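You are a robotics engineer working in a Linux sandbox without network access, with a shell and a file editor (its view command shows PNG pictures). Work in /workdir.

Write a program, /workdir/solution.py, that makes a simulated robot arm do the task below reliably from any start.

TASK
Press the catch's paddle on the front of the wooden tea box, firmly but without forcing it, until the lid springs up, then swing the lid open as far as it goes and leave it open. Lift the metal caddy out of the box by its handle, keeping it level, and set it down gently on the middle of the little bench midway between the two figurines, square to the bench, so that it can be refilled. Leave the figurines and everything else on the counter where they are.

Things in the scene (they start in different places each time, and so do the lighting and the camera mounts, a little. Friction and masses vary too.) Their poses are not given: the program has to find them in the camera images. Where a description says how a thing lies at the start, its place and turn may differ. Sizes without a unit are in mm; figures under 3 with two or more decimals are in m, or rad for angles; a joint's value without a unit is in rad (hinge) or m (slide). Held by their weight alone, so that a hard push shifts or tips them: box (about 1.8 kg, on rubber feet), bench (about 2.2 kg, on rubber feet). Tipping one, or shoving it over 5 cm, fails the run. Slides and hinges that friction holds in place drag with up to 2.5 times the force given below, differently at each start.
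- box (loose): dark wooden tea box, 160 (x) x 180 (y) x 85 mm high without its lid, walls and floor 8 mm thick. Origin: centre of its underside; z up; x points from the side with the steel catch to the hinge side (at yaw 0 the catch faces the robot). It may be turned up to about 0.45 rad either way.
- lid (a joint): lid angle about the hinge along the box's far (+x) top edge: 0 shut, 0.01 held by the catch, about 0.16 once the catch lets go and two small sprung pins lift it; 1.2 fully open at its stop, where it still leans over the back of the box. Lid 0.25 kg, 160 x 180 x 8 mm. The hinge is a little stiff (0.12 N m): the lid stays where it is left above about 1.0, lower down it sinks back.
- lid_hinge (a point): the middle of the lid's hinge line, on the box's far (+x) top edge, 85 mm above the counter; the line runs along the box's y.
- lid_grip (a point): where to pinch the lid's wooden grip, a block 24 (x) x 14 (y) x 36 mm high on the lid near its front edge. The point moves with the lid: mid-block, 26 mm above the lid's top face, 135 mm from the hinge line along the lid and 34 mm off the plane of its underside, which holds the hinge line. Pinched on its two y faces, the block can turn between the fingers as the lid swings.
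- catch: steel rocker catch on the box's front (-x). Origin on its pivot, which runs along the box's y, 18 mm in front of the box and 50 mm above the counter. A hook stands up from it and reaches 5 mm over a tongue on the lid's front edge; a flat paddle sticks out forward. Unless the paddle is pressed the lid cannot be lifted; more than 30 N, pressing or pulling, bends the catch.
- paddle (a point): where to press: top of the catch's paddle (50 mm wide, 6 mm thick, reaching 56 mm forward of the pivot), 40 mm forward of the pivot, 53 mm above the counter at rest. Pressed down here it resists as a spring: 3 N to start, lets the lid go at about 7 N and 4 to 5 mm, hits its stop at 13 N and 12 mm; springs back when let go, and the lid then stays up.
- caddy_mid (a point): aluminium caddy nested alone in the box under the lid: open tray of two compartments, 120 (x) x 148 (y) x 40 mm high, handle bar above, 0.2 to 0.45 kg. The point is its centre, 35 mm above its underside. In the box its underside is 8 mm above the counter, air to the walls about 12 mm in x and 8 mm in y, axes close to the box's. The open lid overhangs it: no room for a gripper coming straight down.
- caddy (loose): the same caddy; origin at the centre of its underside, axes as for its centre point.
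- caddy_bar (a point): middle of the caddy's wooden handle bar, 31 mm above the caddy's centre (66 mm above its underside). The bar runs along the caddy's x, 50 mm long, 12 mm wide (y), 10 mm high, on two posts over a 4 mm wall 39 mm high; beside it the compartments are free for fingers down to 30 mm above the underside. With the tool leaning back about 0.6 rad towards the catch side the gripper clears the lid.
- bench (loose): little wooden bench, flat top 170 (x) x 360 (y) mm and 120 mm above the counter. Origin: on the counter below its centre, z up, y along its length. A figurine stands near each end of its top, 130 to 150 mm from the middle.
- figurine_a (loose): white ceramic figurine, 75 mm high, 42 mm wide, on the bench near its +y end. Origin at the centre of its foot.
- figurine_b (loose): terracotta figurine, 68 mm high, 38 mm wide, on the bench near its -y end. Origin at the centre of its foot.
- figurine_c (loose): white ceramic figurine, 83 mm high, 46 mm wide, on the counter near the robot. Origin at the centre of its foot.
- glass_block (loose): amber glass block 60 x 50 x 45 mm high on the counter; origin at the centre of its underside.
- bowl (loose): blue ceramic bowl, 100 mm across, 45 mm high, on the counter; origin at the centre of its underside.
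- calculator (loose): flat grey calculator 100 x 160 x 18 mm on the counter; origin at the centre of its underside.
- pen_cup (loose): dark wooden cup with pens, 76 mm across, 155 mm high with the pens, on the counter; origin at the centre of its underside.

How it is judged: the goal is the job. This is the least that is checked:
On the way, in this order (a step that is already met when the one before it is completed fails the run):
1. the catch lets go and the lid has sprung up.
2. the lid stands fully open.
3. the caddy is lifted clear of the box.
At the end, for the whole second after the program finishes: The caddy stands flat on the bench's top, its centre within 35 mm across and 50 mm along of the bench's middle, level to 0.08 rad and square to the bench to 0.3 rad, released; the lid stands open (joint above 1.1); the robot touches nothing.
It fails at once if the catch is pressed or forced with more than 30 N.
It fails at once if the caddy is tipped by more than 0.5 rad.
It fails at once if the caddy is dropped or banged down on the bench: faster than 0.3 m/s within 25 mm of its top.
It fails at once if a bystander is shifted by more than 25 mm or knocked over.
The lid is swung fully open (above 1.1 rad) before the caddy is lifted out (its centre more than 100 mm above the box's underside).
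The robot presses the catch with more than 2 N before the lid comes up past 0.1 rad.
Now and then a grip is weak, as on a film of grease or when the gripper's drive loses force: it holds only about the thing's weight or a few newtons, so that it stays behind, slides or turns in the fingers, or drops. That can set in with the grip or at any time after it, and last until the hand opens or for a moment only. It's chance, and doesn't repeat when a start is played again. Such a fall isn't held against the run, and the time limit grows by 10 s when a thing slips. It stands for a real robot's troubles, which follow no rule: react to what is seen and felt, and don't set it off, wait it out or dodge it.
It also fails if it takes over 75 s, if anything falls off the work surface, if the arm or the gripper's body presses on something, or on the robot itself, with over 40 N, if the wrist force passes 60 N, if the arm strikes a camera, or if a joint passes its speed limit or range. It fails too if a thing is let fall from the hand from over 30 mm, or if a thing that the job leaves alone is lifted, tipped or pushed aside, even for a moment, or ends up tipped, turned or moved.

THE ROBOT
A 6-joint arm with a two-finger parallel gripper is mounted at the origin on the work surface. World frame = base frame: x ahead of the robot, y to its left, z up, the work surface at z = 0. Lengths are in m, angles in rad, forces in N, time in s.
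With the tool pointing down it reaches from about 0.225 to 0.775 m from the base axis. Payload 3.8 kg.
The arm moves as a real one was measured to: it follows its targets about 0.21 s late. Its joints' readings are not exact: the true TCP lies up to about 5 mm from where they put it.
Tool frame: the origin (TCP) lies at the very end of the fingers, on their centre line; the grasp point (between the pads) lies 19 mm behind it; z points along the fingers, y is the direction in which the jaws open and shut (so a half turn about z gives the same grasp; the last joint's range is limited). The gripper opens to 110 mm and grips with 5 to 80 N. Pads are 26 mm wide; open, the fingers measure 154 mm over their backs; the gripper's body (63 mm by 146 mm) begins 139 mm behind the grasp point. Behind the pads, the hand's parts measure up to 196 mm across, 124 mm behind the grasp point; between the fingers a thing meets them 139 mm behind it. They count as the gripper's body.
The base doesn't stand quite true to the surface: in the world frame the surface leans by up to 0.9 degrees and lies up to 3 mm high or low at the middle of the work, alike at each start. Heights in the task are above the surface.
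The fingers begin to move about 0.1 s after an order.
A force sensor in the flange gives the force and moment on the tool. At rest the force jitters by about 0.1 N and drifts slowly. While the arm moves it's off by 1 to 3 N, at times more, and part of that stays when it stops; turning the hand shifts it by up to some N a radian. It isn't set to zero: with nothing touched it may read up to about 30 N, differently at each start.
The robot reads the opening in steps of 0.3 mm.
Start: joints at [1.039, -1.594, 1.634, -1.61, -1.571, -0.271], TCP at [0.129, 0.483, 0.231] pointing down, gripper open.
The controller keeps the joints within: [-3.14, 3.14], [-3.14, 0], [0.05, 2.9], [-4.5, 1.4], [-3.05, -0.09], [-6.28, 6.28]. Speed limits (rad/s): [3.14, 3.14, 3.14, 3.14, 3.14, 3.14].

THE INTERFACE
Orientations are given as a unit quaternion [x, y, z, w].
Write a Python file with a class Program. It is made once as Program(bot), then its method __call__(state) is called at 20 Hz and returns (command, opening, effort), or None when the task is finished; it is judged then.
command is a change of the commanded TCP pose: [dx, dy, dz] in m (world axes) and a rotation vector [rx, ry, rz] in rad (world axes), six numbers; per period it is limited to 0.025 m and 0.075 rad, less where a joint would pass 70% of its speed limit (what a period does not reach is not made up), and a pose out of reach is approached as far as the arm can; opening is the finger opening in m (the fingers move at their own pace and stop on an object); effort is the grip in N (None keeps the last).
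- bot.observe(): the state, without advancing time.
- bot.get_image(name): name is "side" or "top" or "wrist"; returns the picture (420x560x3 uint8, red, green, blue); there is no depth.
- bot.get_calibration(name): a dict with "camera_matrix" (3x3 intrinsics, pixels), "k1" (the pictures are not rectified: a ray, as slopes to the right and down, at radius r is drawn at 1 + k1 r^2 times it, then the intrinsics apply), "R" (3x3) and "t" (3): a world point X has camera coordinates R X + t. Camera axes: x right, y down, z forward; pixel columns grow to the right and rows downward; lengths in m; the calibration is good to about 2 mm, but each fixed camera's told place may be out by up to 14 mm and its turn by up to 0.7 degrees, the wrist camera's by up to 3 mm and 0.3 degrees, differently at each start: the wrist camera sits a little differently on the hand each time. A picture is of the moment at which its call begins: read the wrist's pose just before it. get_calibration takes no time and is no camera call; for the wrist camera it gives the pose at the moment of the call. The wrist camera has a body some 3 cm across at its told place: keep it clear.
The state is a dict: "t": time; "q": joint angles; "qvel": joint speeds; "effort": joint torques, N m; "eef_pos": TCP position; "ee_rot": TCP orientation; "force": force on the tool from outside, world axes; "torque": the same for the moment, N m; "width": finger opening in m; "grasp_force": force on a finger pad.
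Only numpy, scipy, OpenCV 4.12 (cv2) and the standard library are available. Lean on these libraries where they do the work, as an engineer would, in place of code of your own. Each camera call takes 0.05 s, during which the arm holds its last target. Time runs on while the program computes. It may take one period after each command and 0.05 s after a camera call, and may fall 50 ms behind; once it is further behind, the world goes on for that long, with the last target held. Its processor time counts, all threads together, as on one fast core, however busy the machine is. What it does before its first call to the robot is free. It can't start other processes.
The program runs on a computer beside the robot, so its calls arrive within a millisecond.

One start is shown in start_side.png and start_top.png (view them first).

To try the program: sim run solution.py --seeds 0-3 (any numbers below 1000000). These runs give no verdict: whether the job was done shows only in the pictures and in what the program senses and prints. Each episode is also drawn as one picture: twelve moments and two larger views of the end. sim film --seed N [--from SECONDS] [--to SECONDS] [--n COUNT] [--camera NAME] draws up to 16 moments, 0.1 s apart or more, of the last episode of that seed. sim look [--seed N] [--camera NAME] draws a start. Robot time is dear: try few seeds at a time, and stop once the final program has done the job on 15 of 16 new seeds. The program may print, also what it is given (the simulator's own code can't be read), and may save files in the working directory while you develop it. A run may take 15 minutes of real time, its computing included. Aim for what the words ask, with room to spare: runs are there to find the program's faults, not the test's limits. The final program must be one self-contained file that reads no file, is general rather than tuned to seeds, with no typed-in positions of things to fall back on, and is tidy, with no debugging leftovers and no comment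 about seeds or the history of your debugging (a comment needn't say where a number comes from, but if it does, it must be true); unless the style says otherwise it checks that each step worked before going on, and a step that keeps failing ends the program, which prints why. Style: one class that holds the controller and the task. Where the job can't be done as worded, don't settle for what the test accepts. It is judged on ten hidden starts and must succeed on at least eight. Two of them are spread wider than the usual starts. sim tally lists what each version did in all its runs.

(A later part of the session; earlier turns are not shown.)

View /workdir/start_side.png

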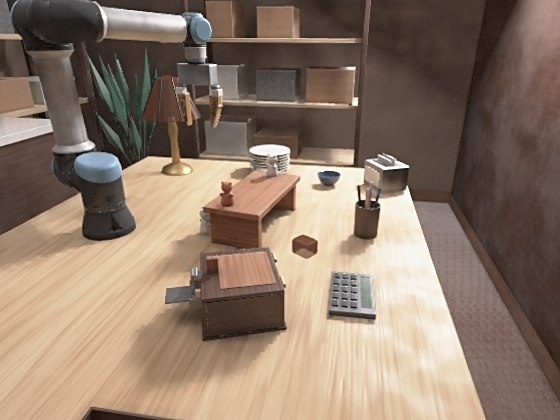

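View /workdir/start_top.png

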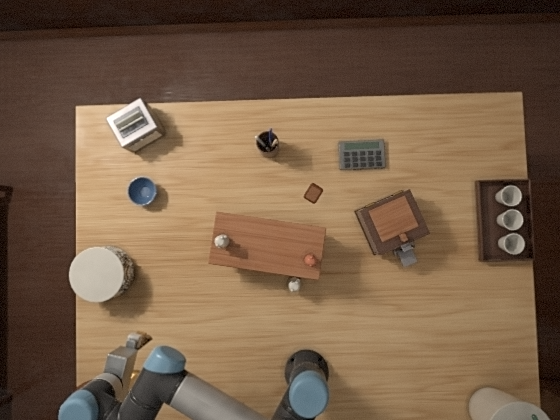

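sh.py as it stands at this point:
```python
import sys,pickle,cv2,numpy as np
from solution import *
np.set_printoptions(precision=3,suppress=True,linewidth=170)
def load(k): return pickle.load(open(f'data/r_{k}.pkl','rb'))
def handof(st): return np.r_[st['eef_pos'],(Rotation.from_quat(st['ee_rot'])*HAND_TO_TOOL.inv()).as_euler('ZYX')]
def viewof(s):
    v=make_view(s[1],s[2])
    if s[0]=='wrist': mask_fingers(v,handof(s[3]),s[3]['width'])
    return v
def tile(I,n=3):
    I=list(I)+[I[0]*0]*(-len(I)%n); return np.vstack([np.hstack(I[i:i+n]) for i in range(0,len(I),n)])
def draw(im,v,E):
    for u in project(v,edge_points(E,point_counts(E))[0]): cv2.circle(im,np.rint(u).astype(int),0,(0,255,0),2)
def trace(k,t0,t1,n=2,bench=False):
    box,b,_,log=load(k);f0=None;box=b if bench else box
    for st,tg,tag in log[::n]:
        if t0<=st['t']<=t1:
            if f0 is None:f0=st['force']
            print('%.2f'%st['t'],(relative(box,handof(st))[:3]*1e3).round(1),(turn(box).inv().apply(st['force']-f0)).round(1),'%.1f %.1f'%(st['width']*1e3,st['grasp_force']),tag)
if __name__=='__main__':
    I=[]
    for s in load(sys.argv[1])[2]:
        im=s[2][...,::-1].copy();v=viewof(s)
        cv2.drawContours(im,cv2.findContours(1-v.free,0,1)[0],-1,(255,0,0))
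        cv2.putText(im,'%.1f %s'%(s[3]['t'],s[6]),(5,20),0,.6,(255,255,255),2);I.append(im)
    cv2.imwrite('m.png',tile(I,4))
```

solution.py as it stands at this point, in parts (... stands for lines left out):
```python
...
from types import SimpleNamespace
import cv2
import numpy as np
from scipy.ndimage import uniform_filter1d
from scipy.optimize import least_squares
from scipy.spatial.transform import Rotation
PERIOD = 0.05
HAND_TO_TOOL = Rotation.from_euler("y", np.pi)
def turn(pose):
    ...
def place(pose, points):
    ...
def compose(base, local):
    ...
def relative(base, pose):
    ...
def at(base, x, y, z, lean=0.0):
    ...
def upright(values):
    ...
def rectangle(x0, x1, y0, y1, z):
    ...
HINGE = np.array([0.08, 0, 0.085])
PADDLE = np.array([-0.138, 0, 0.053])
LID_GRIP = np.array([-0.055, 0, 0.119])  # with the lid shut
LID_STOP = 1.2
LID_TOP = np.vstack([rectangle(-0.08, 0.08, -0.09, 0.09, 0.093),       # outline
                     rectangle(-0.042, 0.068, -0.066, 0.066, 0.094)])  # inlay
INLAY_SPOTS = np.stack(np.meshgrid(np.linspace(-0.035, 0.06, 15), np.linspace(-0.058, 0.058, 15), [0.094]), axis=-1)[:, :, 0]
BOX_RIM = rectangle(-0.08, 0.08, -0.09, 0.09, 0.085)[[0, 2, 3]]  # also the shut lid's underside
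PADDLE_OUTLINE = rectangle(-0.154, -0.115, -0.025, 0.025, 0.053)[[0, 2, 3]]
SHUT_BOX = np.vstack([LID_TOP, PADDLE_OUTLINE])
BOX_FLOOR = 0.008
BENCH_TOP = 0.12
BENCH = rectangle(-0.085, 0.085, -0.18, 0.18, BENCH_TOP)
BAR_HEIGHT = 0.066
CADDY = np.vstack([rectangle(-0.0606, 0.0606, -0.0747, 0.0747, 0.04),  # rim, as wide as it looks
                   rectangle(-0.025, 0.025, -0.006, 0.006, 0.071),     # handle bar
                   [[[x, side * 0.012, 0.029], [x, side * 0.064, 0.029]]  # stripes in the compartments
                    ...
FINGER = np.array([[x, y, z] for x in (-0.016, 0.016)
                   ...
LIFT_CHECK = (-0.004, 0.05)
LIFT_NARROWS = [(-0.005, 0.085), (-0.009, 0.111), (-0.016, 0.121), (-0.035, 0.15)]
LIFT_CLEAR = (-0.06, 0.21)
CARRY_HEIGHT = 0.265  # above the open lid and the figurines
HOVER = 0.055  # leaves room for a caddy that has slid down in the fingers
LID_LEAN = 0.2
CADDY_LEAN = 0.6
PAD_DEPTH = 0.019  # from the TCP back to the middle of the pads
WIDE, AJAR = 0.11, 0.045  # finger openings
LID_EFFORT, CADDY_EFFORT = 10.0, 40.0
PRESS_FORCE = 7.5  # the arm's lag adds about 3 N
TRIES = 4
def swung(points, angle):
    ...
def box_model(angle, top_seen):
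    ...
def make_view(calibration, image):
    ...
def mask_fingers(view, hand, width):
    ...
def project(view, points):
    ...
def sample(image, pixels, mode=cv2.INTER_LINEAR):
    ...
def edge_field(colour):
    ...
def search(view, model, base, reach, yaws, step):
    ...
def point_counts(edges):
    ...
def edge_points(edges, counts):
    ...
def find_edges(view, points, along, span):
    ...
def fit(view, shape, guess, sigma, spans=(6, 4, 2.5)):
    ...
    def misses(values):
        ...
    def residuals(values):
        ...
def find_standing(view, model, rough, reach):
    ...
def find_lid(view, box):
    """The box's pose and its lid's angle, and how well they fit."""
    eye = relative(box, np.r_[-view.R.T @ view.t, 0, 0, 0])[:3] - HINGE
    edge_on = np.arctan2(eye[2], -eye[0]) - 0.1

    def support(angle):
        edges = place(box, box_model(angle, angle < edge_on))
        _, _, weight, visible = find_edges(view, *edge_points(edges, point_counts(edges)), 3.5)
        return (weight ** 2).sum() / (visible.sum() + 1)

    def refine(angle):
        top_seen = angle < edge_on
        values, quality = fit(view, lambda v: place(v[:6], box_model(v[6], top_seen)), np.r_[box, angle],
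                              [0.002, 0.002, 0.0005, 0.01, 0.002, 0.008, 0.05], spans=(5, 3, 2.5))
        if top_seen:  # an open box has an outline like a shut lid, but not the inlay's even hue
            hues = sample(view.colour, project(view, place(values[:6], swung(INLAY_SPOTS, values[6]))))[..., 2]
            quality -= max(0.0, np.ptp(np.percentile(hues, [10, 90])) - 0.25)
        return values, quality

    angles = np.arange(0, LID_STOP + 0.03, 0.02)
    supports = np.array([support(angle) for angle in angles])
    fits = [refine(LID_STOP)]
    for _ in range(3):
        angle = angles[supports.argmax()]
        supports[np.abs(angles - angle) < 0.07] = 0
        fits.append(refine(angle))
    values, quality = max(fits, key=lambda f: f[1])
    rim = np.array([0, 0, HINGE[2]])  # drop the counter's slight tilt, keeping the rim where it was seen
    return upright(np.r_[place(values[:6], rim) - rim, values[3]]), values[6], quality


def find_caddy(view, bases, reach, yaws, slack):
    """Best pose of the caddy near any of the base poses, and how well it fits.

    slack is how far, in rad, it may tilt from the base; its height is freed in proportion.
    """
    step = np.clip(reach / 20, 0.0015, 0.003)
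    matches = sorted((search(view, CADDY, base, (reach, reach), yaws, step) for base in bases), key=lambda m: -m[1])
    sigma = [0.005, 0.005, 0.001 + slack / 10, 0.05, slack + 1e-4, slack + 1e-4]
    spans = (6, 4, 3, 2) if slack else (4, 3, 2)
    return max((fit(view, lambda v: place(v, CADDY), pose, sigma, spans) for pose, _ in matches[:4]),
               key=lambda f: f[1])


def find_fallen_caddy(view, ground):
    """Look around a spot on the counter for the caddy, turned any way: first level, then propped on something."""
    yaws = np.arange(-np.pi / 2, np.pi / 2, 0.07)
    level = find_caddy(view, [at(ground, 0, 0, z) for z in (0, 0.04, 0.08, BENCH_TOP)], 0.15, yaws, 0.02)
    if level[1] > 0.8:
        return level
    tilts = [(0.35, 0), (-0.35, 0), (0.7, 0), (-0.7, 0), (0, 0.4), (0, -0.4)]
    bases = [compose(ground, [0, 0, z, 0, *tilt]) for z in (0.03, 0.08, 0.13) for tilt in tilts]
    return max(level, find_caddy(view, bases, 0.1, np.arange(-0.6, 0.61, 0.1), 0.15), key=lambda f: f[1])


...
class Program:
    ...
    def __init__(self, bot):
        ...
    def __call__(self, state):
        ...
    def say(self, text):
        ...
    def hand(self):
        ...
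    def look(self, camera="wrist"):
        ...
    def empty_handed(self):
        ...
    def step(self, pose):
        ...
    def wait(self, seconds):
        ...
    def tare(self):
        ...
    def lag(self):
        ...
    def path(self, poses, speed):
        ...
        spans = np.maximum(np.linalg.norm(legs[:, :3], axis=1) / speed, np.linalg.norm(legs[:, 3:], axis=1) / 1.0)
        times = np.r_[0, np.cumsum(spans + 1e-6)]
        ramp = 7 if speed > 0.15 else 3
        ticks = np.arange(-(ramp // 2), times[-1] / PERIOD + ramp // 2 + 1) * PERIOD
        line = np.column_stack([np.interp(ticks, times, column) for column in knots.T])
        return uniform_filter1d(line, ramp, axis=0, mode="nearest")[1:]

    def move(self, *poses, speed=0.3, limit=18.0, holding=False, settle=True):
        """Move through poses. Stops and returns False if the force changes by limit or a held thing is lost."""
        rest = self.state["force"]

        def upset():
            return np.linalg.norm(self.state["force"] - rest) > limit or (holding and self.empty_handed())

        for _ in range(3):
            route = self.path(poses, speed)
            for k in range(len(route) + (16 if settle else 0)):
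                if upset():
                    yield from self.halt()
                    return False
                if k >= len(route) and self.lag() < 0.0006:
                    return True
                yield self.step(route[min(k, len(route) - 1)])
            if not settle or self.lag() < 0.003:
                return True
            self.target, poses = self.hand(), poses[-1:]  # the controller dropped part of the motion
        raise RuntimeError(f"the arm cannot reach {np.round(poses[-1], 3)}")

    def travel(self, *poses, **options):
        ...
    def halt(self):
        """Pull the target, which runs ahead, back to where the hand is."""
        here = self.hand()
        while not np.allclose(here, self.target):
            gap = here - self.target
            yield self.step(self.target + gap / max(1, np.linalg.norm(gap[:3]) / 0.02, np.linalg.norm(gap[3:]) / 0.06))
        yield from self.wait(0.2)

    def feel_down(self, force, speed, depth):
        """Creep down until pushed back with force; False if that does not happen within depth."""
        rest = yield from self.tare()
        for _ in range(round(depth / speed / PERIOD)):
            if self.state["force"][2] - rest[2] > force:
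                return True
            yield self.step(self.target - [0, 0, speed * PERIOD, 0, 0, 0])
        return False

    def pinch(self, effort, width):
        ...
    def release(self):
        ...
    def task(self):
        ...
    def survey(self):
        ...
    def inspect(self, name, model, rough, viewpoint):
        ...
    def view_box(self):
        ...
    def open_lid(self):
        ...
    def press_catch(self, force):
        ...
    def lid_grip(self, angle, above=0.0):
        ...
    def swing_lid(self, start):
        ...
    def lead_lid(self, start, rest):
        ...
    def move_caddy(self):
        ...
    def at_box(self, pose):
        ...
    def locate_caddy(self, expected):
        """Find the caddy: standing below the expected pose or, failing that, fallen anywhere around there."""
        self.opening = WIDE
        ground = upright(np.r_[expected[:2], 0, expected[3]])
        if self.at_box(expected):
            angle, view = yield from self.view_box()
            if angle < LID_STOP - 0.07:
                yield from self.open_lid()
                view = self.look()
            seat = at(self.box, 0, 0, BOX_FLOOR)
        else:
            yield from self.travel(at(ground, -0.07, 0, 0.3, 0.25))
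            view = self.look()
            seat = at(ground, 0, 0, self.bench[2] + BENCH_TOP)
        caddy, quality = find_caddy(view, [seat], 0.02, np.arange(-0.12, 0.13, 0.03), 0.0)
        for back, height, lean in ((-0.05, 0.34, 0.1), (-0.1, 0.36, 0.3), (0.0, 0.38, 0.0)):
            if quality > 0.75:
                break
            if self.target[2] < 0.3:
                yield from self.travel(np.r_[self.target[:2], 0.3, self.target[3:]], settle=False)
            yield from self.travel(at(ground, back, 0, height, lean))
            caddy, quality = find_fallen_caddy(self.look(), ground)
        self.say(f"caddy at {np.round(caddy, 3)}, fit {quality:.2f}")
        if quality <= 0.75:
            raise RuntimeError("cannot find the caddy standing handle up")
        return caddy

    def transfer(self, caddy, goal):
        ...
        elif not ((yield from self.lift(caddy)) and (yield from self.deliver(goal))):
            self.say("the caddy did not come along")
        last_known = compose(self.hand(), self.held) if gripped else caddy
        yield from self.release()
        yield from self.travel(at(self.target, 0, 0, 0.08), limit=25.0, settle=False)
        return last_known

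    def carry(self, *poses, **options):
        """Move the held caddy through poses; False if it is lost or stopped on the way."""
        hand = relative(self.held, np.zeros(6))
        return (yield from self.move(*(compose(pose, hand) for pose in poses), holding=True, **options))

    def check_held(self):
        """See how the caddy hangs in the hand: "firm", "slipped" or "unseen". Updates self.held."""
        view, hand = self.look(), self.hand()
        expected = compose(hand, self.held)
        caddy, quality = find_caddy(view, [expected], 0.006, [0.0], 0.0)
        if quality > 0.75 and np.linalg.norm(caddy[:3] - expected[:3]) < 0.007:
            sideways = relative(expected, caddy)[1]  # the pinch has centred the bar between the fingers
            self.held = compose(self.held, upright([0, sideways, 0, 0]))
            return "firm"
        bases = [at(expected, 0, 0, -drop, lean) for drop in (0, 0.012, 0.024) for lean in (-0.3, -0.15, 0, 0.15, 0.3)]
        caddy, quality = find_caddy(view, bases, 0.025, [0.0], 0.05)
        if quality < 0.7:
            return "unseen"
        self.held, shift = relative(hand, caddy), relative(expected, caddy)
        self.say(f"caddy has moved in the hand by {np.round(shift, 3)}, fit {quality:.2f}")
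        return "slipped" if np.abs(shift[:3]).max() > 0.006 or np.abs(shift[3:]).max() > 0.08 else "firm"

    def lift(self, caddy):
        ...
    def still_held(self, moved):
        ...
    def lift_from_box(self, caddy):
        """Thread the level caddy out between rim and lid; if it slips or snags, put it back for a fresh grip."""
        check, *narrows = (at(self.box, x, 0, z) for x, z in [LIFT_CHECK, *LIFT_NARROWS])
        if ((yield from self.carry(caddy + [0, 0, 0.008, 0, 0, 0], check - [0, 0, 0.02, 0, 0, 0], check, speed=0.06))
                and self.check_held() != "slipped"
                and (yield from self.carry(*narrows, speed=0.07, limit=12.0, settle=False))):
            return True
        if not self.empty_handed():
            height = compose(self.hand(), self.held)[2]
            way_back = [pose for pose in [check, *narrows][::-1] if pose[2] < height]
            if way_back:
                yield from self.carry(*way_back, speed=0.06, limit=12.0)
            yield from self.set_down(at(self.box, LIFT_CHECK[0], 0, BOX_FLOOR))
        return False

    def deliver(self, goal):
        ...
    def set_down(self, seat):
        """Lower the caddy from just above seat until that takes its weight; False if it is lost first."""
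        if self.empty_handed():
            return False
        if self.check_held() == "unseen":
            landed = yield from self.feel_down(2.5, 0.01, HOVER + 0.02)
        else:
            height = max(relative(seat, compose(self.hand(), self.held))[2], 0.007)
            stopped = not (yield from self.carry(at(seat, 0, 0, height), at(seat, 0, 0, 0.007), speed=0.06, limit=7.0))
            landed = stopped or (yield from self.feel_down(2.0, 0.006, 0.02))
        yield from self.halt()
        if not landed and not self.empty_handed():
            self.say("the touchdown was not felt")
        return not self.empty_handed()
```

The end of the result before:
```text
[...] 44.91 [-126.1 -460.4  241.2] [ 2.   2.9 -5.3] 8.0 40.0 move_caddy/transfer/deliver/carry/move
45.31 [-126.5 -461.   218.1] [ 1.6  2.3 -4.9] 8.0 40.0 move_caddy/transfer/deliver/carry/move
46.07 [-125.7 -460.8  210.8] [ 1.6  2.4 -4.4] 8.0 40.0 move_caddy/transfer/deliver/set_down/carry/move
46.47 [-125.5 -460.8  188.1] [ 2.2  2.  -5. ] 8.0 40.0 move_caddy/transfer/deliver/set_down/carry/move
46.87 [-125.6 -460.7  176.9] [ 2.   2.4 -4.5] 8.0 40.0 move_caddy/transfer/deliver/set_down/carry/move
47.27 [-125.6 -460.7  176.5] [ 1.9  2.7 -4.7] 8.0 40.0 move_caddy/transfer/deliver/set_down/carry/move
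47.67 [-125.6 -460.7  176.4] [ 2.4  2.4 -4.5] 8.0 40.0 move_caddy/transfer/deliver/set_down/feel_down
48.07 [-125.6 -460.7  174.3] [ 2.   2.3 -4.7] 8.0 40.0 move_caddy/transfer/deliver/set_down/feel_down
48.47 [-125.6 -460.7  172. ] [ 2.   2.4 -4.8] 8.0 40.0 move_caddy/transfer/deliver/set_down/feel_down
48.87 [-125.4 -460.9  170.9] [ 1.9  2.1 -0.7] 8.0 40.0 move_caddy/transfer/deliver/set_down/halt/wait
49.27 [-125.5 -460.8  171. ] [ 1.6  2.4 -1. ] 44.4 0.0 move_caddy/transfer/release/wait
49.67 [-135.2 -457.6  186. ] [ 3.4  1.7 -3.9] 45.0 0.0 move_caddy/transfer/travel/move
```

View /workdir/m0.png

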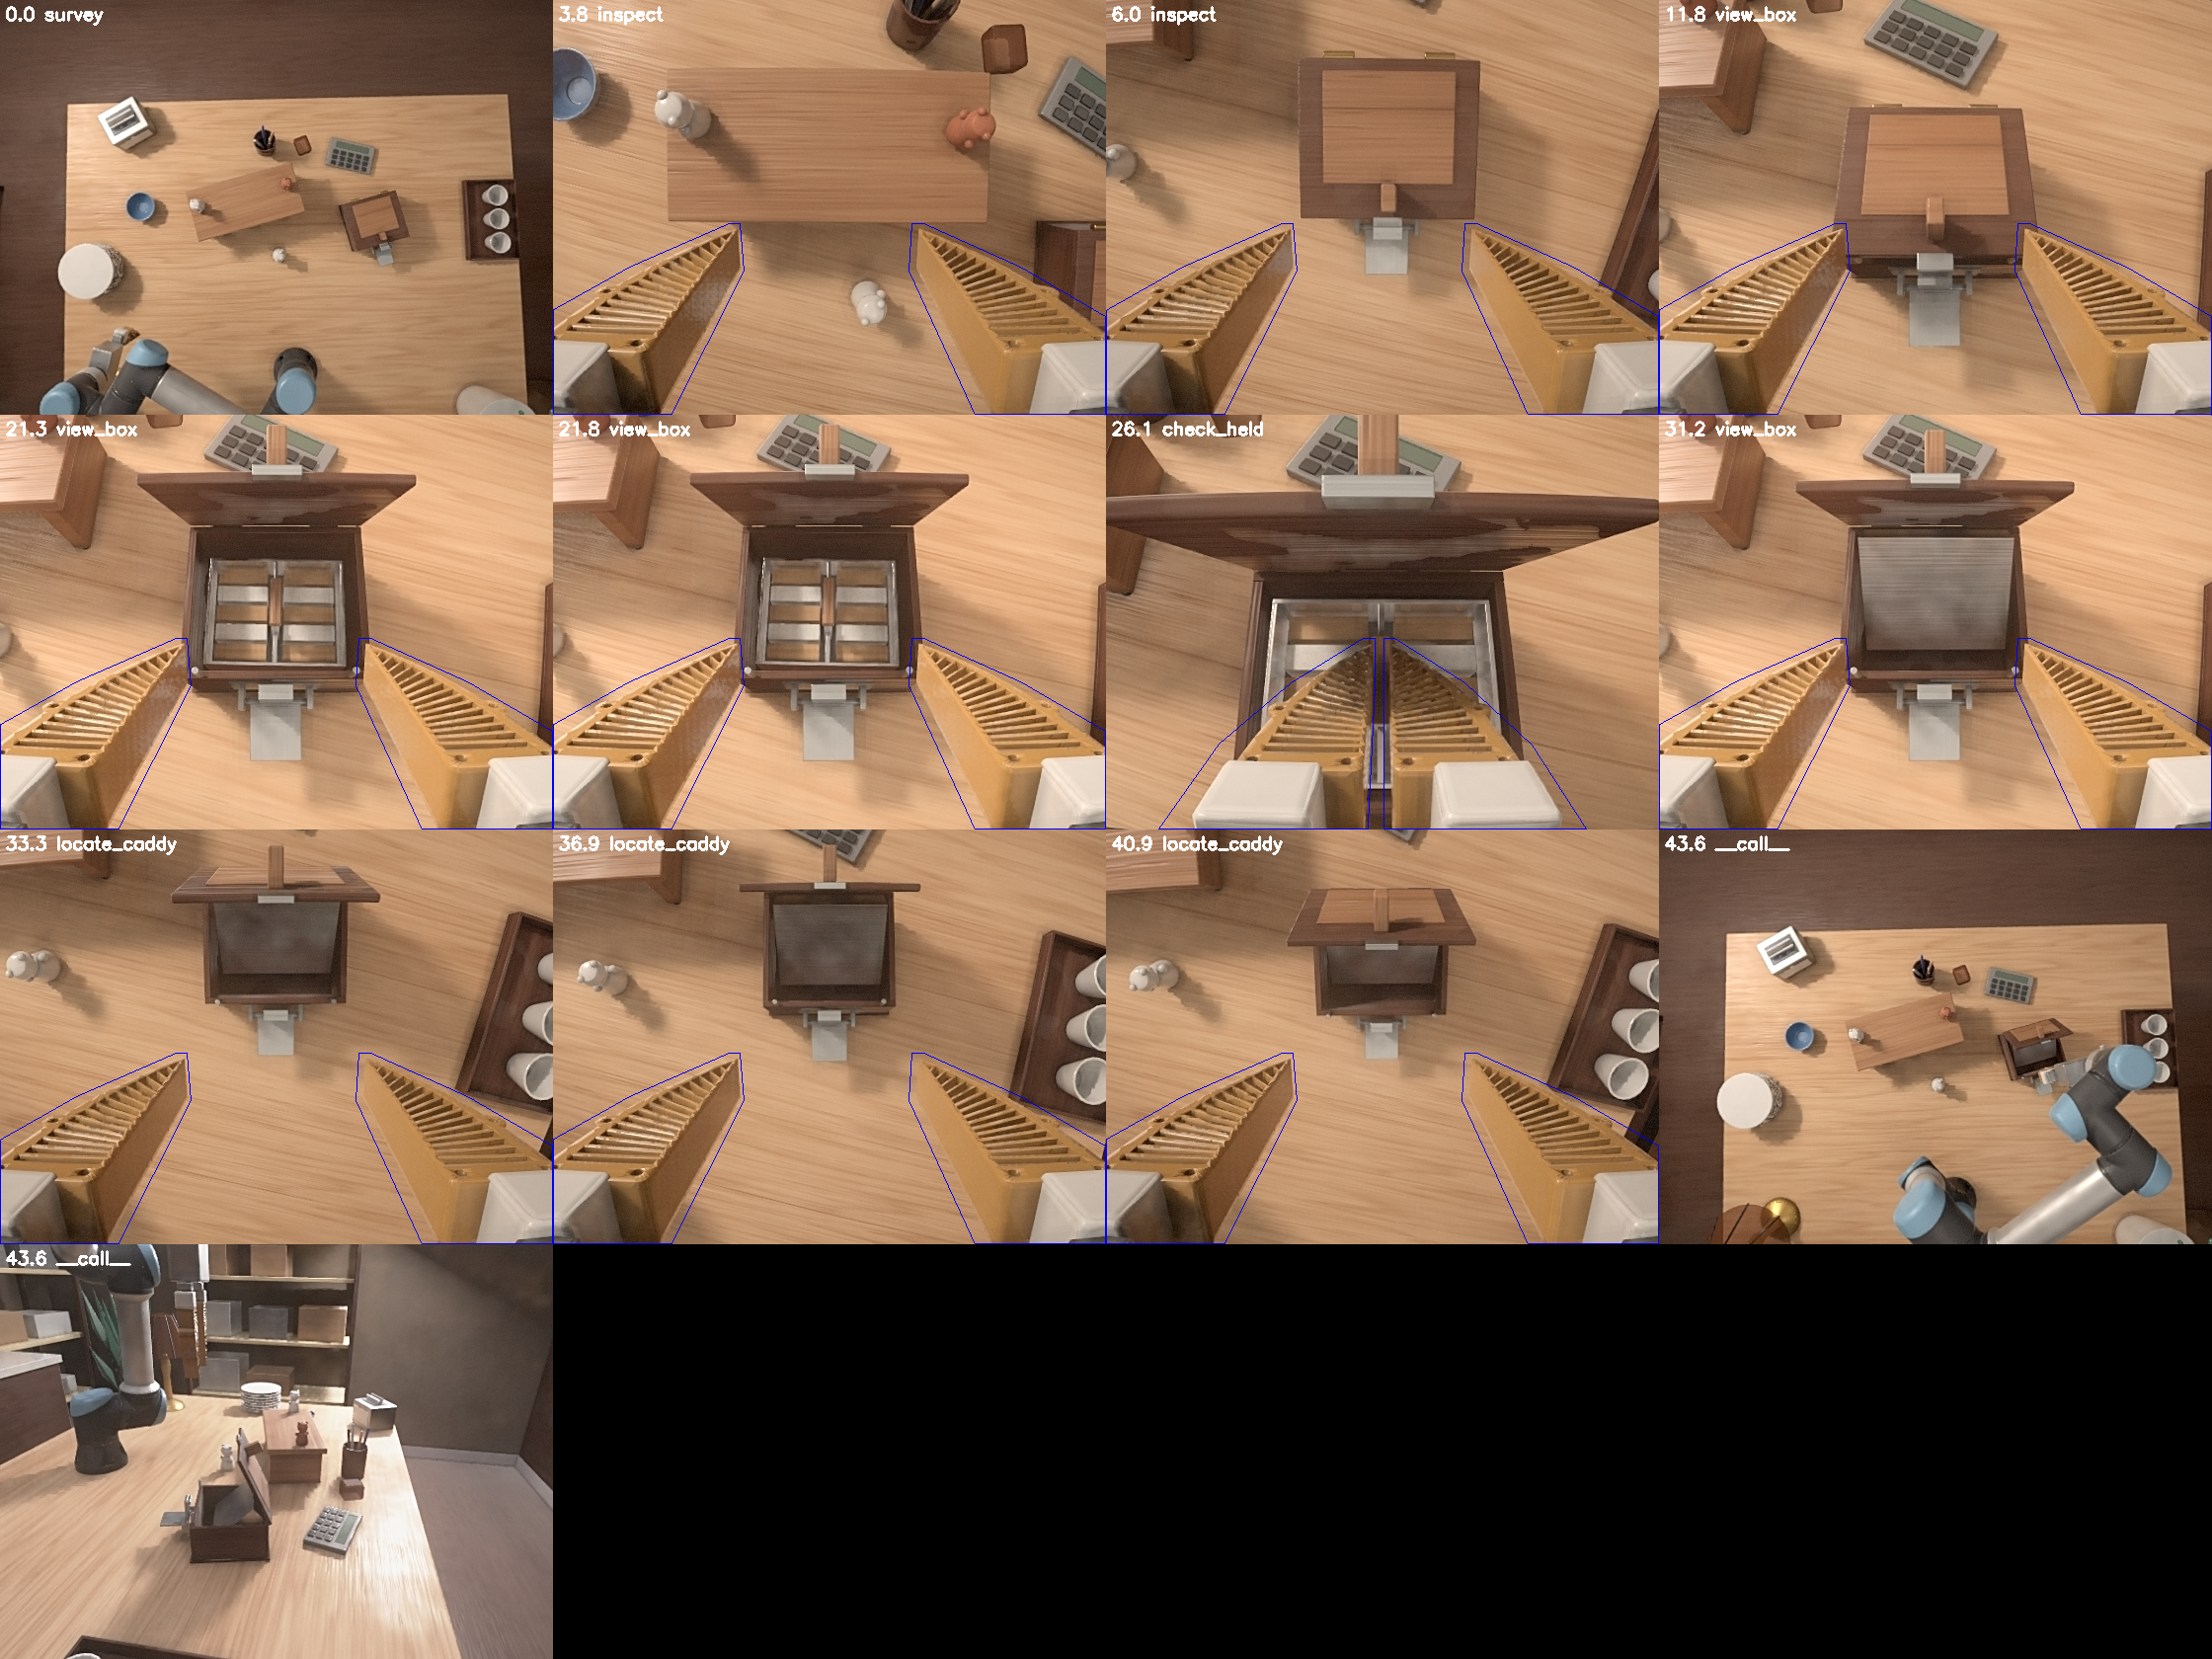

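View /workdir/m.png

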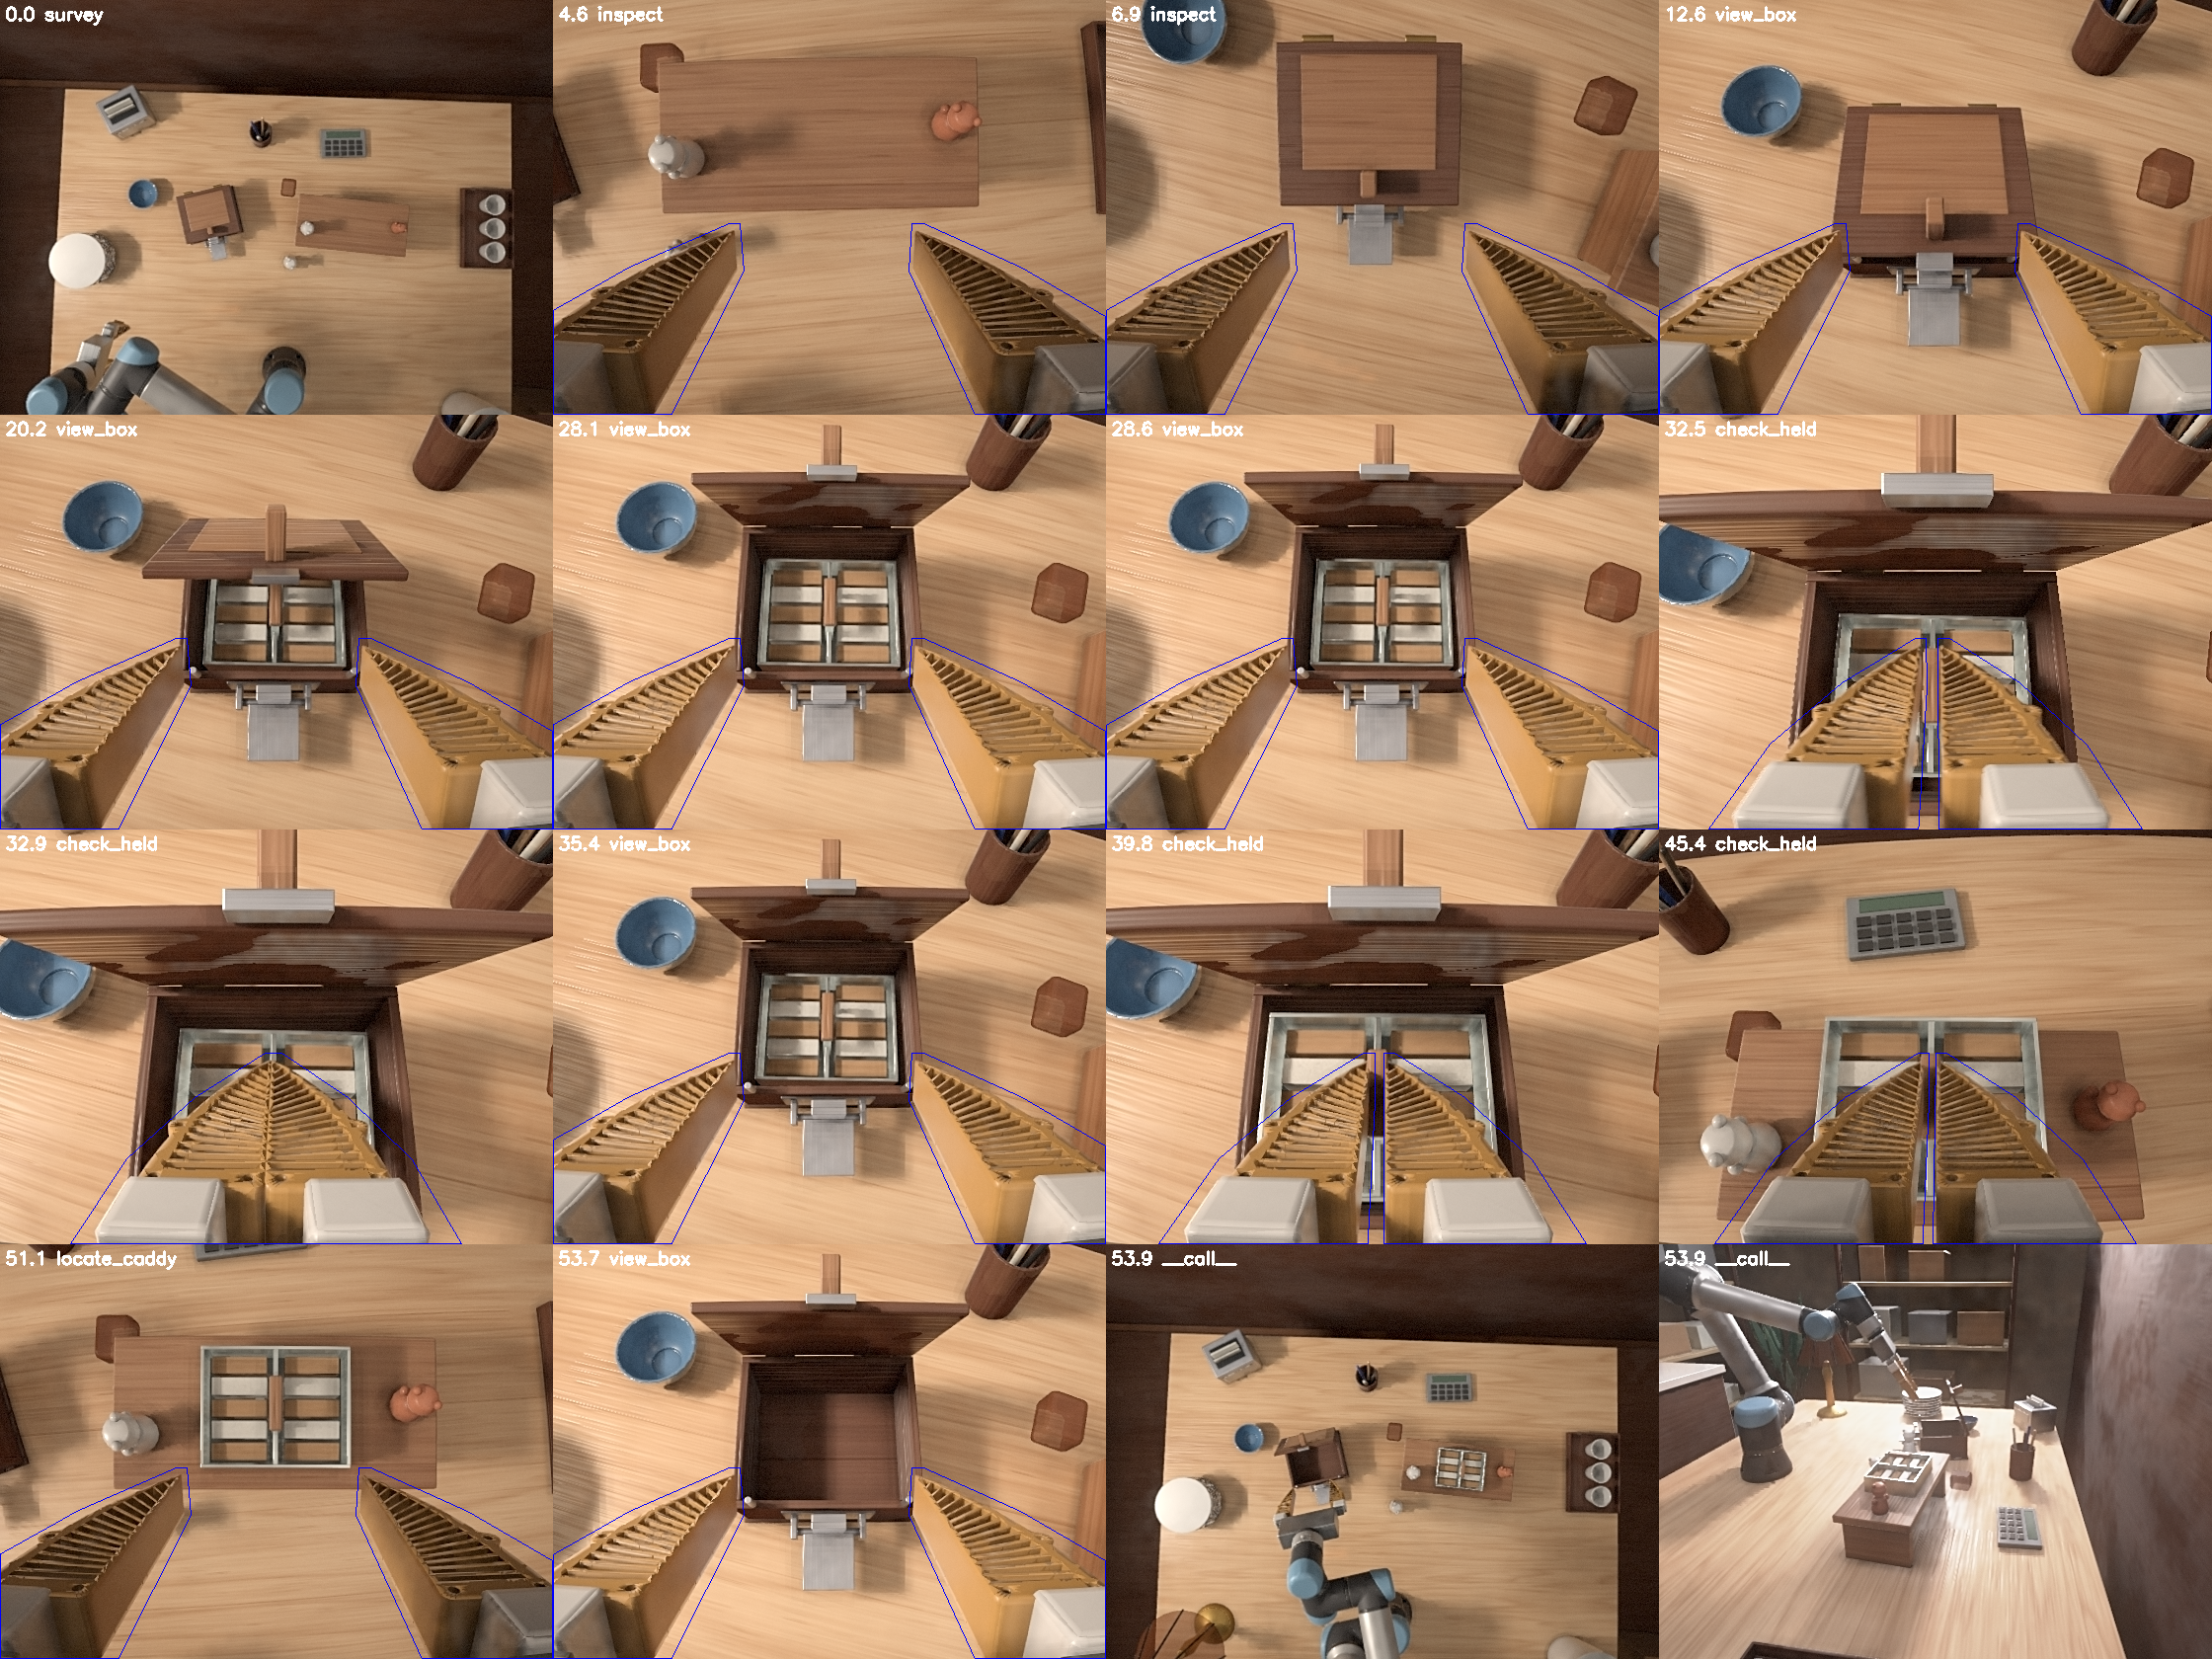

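```bash
cd /workdir; python3 - <<'E'
s=open('solution.py').read()
def rep(a,b):
    global s
    assert s.count(a)==1,a
    s=s.replace(a,b)
def between(a,b,new):
    global s
    i=s.index(a);j=s.index(b,i) if b else len(s)
    s=s[:i]+new+s[j:]
between("    def move(self","        for _ in range(3):\n            route",'''    def move(self, *poses, speed=0.3, limit=18.0, abort=lambda: False, settle=True):
        """Move through poses. Stops and returns False if the force changes by limit or abort() holds."""
        rest = self.state["force"]
''')
rep("if upset():",'if np.linalg.norm(self.state["force"] - rest) > limit or abort():')
rep("def feel_down(self, force, speed, depth):","def feel_down(self, force, speed, depth, abort=lambda: False):")
rep("""                return True
            yield self.step(self.target - [0, 0, speed""","""                return True
            if abort():
                break
            yield self.step(self.target - [0, 0, speed""")
rep("def carry(self, *poses, **options):","def carry(self, *poses, abort=None, **options):")
rep("        return (yield from self.move(*(compose(pose, hand) for pose in poses), holding=True, **options))",
"        route = [compose(pose, hand) for pose in poses]\n        return (yield from self.move(*route, abort=abort or self.empty_handed, **options))")
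between("        if ((yield from self.carry(caddy + [0, 0, 0.008","        if not self.empty_handed():\n            height",'''        if (yield from self.carry(caddy + [0, 0, 0.008, 0, 0, 0], check - [0, 0, 0.02, 0, 0, 0], check, speed=0.06)):
            width = self.state["width"]

            def giving_way():
                return abs(self.state["width"] - width) > 0.001 or self.state["grasp_force"] < CADDY_EFFORT / 2

            if self.check_held() != "slipped" and (
                    yield from self.carry(*narrows, speed=0.07, limit=10.0, abort=giving_way, settle=False)):
                return True
''')
between('        if self.check_held() == "unseen":',"        yield from self.halt()\n        if not landed",'''        hold = self.check_held()
        if hold == "unseen":
            landed = yield from self.feel_down(2.0, 0.01, HOVER + 0.02, self.empty_handed)
        else:
            gap = 0.007 if hold == "firm" else 0.014
            height = max(relative(seat, compose(self.hand(), self.held))[2], gap)
            stopped = not (yield from self.carry(at(seat, 0, 0, height), at(seat, 0, 0, gap), speed=0.06, limit=7.0))
            landed = stopped or (yield from self.feel_down(2.0, 0.006, gap + 0.015, self.empty_handed))
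''')
rep("search(view, CADDY, base, (reach, reach), yaws, step)","search(view, CADDY, base, reach, yaws, step)")
rep("step = np.clip(reach / 20,","step = np.clip(max(reach) / 20,")
rep("BENCH_TOP)], 0.15, yaws","BENCH_TOP)], (0.15, 0.15), yaws")
rep("bases, 0.1, np","bases, (0.1, 0.1), np")
rep("[seat], 0.02, np","[seat], (0.02, 0.02), np")
rep("[expected], 0.006,","[expected], (0.006, 0.006),")
rep("bases, 0.025, [0.0]","bases, (0.025, 0.004), [0.0]")
rep("if quality > 0.75 and np.linalg","if quality > 0.85 and np.linalg")
rep("        if quality < 0.7:\n","        if quality < 0.8:\n")
open('solution.py','w').write(s)
E
cat > t7.py <<'E'
from sh import *
import glob
for f in sorted(glob.glob('data/r_*')):
    box,bench,S,log=pickle.load(open(f,'rb'))
    held=relative(at(at(np.zeros(6),0,0,.066,.6),0,0,-.019),np.zeros(6))
    for s in S:
        if s[6]=='check_held':
            v=viewof(s);e=compose(handof(s[3]),held)
            c,q=find_caddy(v,[e],(.006,.006),[0.],0.)
            c2,q2=find_caddy(v,[at(e, 0, 0, -drop, lean) for drop in (0, 0.012, 0.024) for lean in (-0.3, -0.15, 0, 0.15, 0.3)],(.025,.004),[0.],0.05)
            print(f,'%.1f'%s[3]['t'],(1e3*relative(e,c)[:4]).round(1),'%.2f'%q,(1e3*relative(e,c2)).round(1),'%.2f'%q2)
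E
python3 t7.py
cat > ik.py <<'E'
from sh import *
def ik(h):
    R=(turn(h)*HAND_TO_TOOL).as_matrix();z=R[:,2];w=h[:3]-z*(.2412+.0996);r=np.hypot(*w[:2])
    if r<.14: return None
    q1=np.arctan2(w[1],w[0])-np.arcsin(.1333/r);u=np.array([np.cos(q1),np.sin(q1),0]);n=np.array([-u[1],u[0],0])
    d=np.cross(z,n);d/=np.linalg.norm(d)
    p=w-.0997*d;a,b=p@u,p[2]-.1625;c=(a*a+b*b-.425**2-.3922**2)/(2*.425*.3922)
    if abs(c)>1: return None
    q3=np.arccos(c);q2=-(np.arctan2(b,a)+np.arctan2(.3922*np.sin(q3),.425+.3922*c))
    return q1,q2,q3,r
if __name__=='__main__':
  print(ik(np.array([.129,.483,.231,1.31,0,0])))
  for name,P,xs in(('box',[(-.08,0,.25,.1),(-.138,0,.05,0),(-.09,0,.205,.55),(.075,0,.29,.2),(.011,0,.058,.6),(-.05,0,.315,.6)],(.36,.4,.44,.62,.66,.7)),('bench',[(-.095,0,.31,.2),(.011,0,.315,.6),(.011,0,.17,.6),(-.035,0,.236,.6),(-.06,0,.3,.25)],(.34,.37,.4,.43,.68,.74))):
    for x in xs:
      for y in (-.4,-.25,-.1,.1,.25,.4):
        Q=[[ik(at(upright([x,y,0,yaw]),*p)) for p in P] for yaw in(-.55,-.3,0,.3,.55)]
        bad=sorted({j for r in Q for j,q in enumerate(r) if q is None});A=np.array([q for r in Q for q in r if q])
        print(name,x,y,'q3 %.2f..%.2f q2min %.2f r %.2f'%(A[:,2].min(),A[:,2].max(),A[:,1].min(),A[:,3].min()),bad or '')
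E
python3 ik.py
```

```text
data/r_190_15.pkl 26.6 [-0.1  1.1  0.4 -0.7] 1.00 [21.   1.1  0.7  6.3 15.2 -1.5] 0.83
data/r_190_15.pkl 32.4 [-0.2  1.3  0.2 -2.1] 0.99 [-0.6  1.4  0.7  3.2 11.  16. ] 1.00
data/r_24_154.pkl 27.1 [-0.4  2.9  0.3 -1.1] 1.00 [19.5  3.1  0.3  3.1 43.8 17.8] 0.86
data/r_24_154.pkl 44.4 [ 8.3 -0.3  1.2  8.3] 0.73 [  14.4   -1.2    1.8    8.  -266.   -29.6] 1.00
data/r_37_191.pkl 25.9 [-1.3  0.4  0.6 -5.6] 0.99 [  23.5   -0.8    5.4   -3.8 -276.4   -4.1] 0.88
data/r_37_191.pkl 32.0 [-1.3  0.4  0.1 -4. ] 1.00 [-1.5  0.5  0.3 -1.1  5.8  9.6] 1.00
data/r_3_8.pkl 32.5 [ 8.9  7.2  0.3 -1.8] 0.79 [ -4.2  -0.5 -27.   -9.1 155.7  17.1] 0.82
data/r_3_8.pkl 32.9 [9.  7.1 0.  0.5] 0.74 [ -4.4  -0.9 -26.   -3.1 161.4  28.9] 0.88
data/r_3_8.pkl 39.8 [-0.5  2.1  0.1 -6.3] 1.00 [20.   1.9  0.5 -5.5 38.4  0.1] 0.88
data/r_3_8.pkl 45.4 [-2.9  0.1 -0.5 -5.7] 0.74 [-0.4  2.  -7.1 -2.7 -8.3  8.7] 1.00
data/r_45_152.pkl 25.7 [-0.6  1.6  0.2 -0.6] 1.00 [20.7  1.7 -0.1  5.9 19.1  5.6] 0.88
data/r_45_152.pkl 31.2 [-0.9  1.8 -0.2 -0.8] 0.99 [-1.2  2.  -0.2  3.3 13.4 13.7] 0.99
data/r_54_282.pkl 27.5 [ 0.   3.5  0.4 -3.4] 0.99 [20.5  3.6  1.1 11.7 29.2 19.7] 0.81
data/r_54_282.pkl 33.3 [  5.8 -10.5  -0.   -0.5] 0.30 [-18.   -2.3 -23.7   3.1 145.2  12.5] 0.53
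data/r_6_59.pkl 26.0 [-0.3  0.6  0.6 -5.2] 1.00 [20.8  0.4  1.2  3.3 13.1 -4. ] 0.83
data/r_6_59.pkl 31.1 [-0.4  0.8  0.4 -5. ] 0.97 [-0.7  0.9  0.8 -0.6  4.9 12.5] 0.99
data/r_76_0.pkl 26.7 [-0.7  1.2  0.3 -2.7] 1.00 [21.5 -0.2 -5.9  2.6 49.8  8. ] 0.88
data/r_76_0.pkl 32.9 [-1.2  1.2 -0.1  0.2] 0.96 [-1.7  1.3  0.2  2.  24.4  6.1] 0.99
data/r_84_56.pkl 26.1 [-1.2 -0.4  0.2 -3. ] 0.97 [-1.1 -0.3  0.2  0.6 -3.2 10.7] 0.97
data/r_85_216.pkl 26.9 [ 0.2  0.5  0.1 -4.2] 0.96 [ 21.7   0.5   0.1   9.4 -15.4  10.8] 0.84
data/r_85_216.pkl 32.9 [ 0.1  0.4 -0.2 -3.3] 0.97 [-0.1  0.6 -0.1  1.3 10.8 15.8] 1.00
(np.float64(1.0399050279659927), np.float64(-1.5937609568761473), np.float64(1.6335162978924878), np.float64(0.4999299950993138))
box 0.36 -0.4 q3 1.35..2.43 q2min -2.13 r 0.29 
box 0.36 -0.25 q3 1.63..2.69 q2min -2.62 r 0.17 
box 0.36 -0.1 q3 1.76..2.81 q2min -2.59 r 0.15 [2, 5]
box 0.36 0.1 q3 1.78..2.80 q2min -2.60 r 0.15 [2, 5]
box 0.36 0.25 q3 1.66..2.69 q2min -2.62 r 0.17 
box 0.36 0.4 q3 1.42..2.43 q2min -2.08 r 0.29 
box 0.4 -0.4 q3 1.32..2.37 q2min -2.05 r 0.31 
box 0.4 -0.25 q3 1.56..2.62 q2min -2.45 r 0.20 
box 0.4 -0.1 q3 1.70..2.75 q2min -2.78 r 0.15 
box 0.4 0.1 q3 1.71..2.74 q2min -2.77 r 0.15 
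box 0.4 0.25 q3 1.59..2.62 q2min -2.45 r 0.20 
box 0.4 0.4 q3 1.35..2.37 q2min -2.01 r 0.31 
box 0.44 -0.4 q3 1.24..2.30 q2min -1.96 r 0.33 
box 0.44 -0.25 q3 1.49..2.54 q2min -2.29 r 0.24 
box 0.44 -0.1 q3 1.62..2.67 q2min -2.54 r 0.19 
box 0.44 0.1 q3 1.63..2.66 q2min -2.55 r 0.19 
box 0.44 0.25 q3 1.51..2.54 q2min -2.30 r 0.24 
box 0.44 0.4 q3 1.26..2.30 q2min -1.94 r 0.33 
box 0.62 -0.4 q3 0.63..1.94 q2min -1.57 r 0.47 
box 0.62 -0.25 q3 0.98..2.11 q2min -1.75 r 0.40 
box 0.62 -0.1 q3 1.14..2.22 q2min -1.86 r 0.36 
box 0.62 0.1 q3 1.15..2.22 q2min -1.87 r 0.36 
box 0.62 0.25 q3 1.00..2.11 q2min -1.75 r 0.40 
box 0.62 0.4 q3 0.65..1.94 q2min -1.57 r 0.47 
box 0.66 -0.4 q3 0.34..1.86 q2min -1.49 r 0.50 
box 0.66 -0.25 q3 0.82..2.02 q2min -1.66 r 0.44 
box 0.66 -0.1 q3 0.99..2.11 q2min -1.75 r 0.40 
box 0.66 0.1 q3 1.00..2.11 q2min -1.75 r 0.40 
box 0.66 0.25 q3 0.83..2.02 q2min -1.65 r 0.44 
box 0.66 0.4 q3 0.38..1.86 q2min -1.49 r 0.50 
box 0.7 -0.4 q3 0.66..1.77 q2min -1.41 r 0.54 [3]
box 0.7 -0.25 q3 0.60..1.93 q2min -1.56 r 0.48 
box 0.7 -0.1 q3 0.82..2.01 q2min -1.65 r 0.44 
box 0.7 0.1 q3 0.82..2.01 q2min -1.65 r 0.44 
box 0.7 0.25 q3 0.62..1.93 q2min -1.56 r 0.48 
box 0.7 0.4 q3 0.67..1.77 q2min -1.41 r 0.54 [3]
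bench 0.34 -0.4 q3 1.35..2.27 q2min -2.04 r 0.32 
bench 0.34 -0.25 q3 1.64..2.48 q2min -2.48 r 0.20 
bench 0.34 -0.1 q3 1.81..2.55 q2min -2.74 r 0.15 [3]
bench 0.34 0.1 q3 1.86..2.55 q2min -2.71 r 0.15 [3]
bench 0.34 0.25 q3 1.68..2.49 q2min -2.47 r 0.20 
bench 0.34 0.4 q3 1.38..2.29 q2min -2.00 r 0.32 
bench 0.37 -0.4 q3 1.32..2.24 q2min -1.99 r 0.33 
bench 0.37 -0.25 q3 1.62..2.45 q2min -2.38 r 0.22 
bench 0.37 -0.1 q3 1.79..2.53 q2min -2.68 r 0.16 
bench 0.37 0.1 q3 1.84..2.53 q2min -2.68 r 0.16 
bench 0.37 0.25 q3 1.66..2.45 q2min -2.37 r 0.22 
bench 0.37 0.4 q3 1.35..2.25 q2min -1.95 r 0.33 
bench 0.4 -0.4 q3 1.29..2.20 q2min -1.93 r 0.35 
bench 0.4 -0.25 q3 1.59..2.41 q2min -2.27 r 0.24 
bench 0.4 -0.1 q3 1.77..2.50 q2min -2.52 r 0.19 
bench 0.4 0.1 q3 1.81..2.50 q2min -2.53 r 0.19 
bench 0.4 0.25 q3 1.63..2.41 q2min -2.27 r 0.24 
bench 0.4 0.4 q3 1.32..2.21 q2min -1.90 r 0.35 
bench 0.43 -0.4 q3 1.25..2.16 q2min -1.87 r 0.37 
bench 0.43 -0.25 q3 1.56..2.37 q2min -2.17 r 0.27 
bench 0.43 -0.1 q3 1.74..2.46 q2min -2.38 r 0.22 
bench 0.43 0.1 q3 1.78..2.45 q2min -2.40 r 0.22 
bench 0.43 0.25 q3 1.59..2.36 q2min -2.17 r 0.27 
bench 0.43 0.4 q3 1.28..2.16 q2min -1.85 r 0.37 
bench 0.68 -0.4 q3 0.61..1.66 q2min -1.36 r 0.56 
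bench 0.68 -0.25 q3 1.05..1.84 q2min -1.52 r 0.50 
bench 0.68 -0.1 q3 1.27..1.92 q2min -1.61 r 0.46 
bench 0.68 0.1 q3 1.29..1.92 q2min -1.60 r 0.46 
bench 0.68 0.25 q3 1.07..1.84 q2min -1.51 r 0.50 
bench 0.68 0.4 q3 0.64..1.66 q2min -1.36 r 0.56 
bench 0.74 -0.4 q3 0.11..1.50 q2min -1.24 r 0.61 
bench 0.74 -0.25 q3 0.84..1.69 q2min -1.38 r 0.55 
bench 0.74 -0.1 q3 1.09..1.77 q2min -1.46 r 0.52 
bench 0.74 0.1 q3 1.11..1.77 q2min -1.46 r 0.52 
bench 0.74 0.25 q3 0.86..1.69 q2min -1.38 r 0.55 
bench 0.74 0.4 q3 0.21..1.50 q2min -1.24 r 0.61
```

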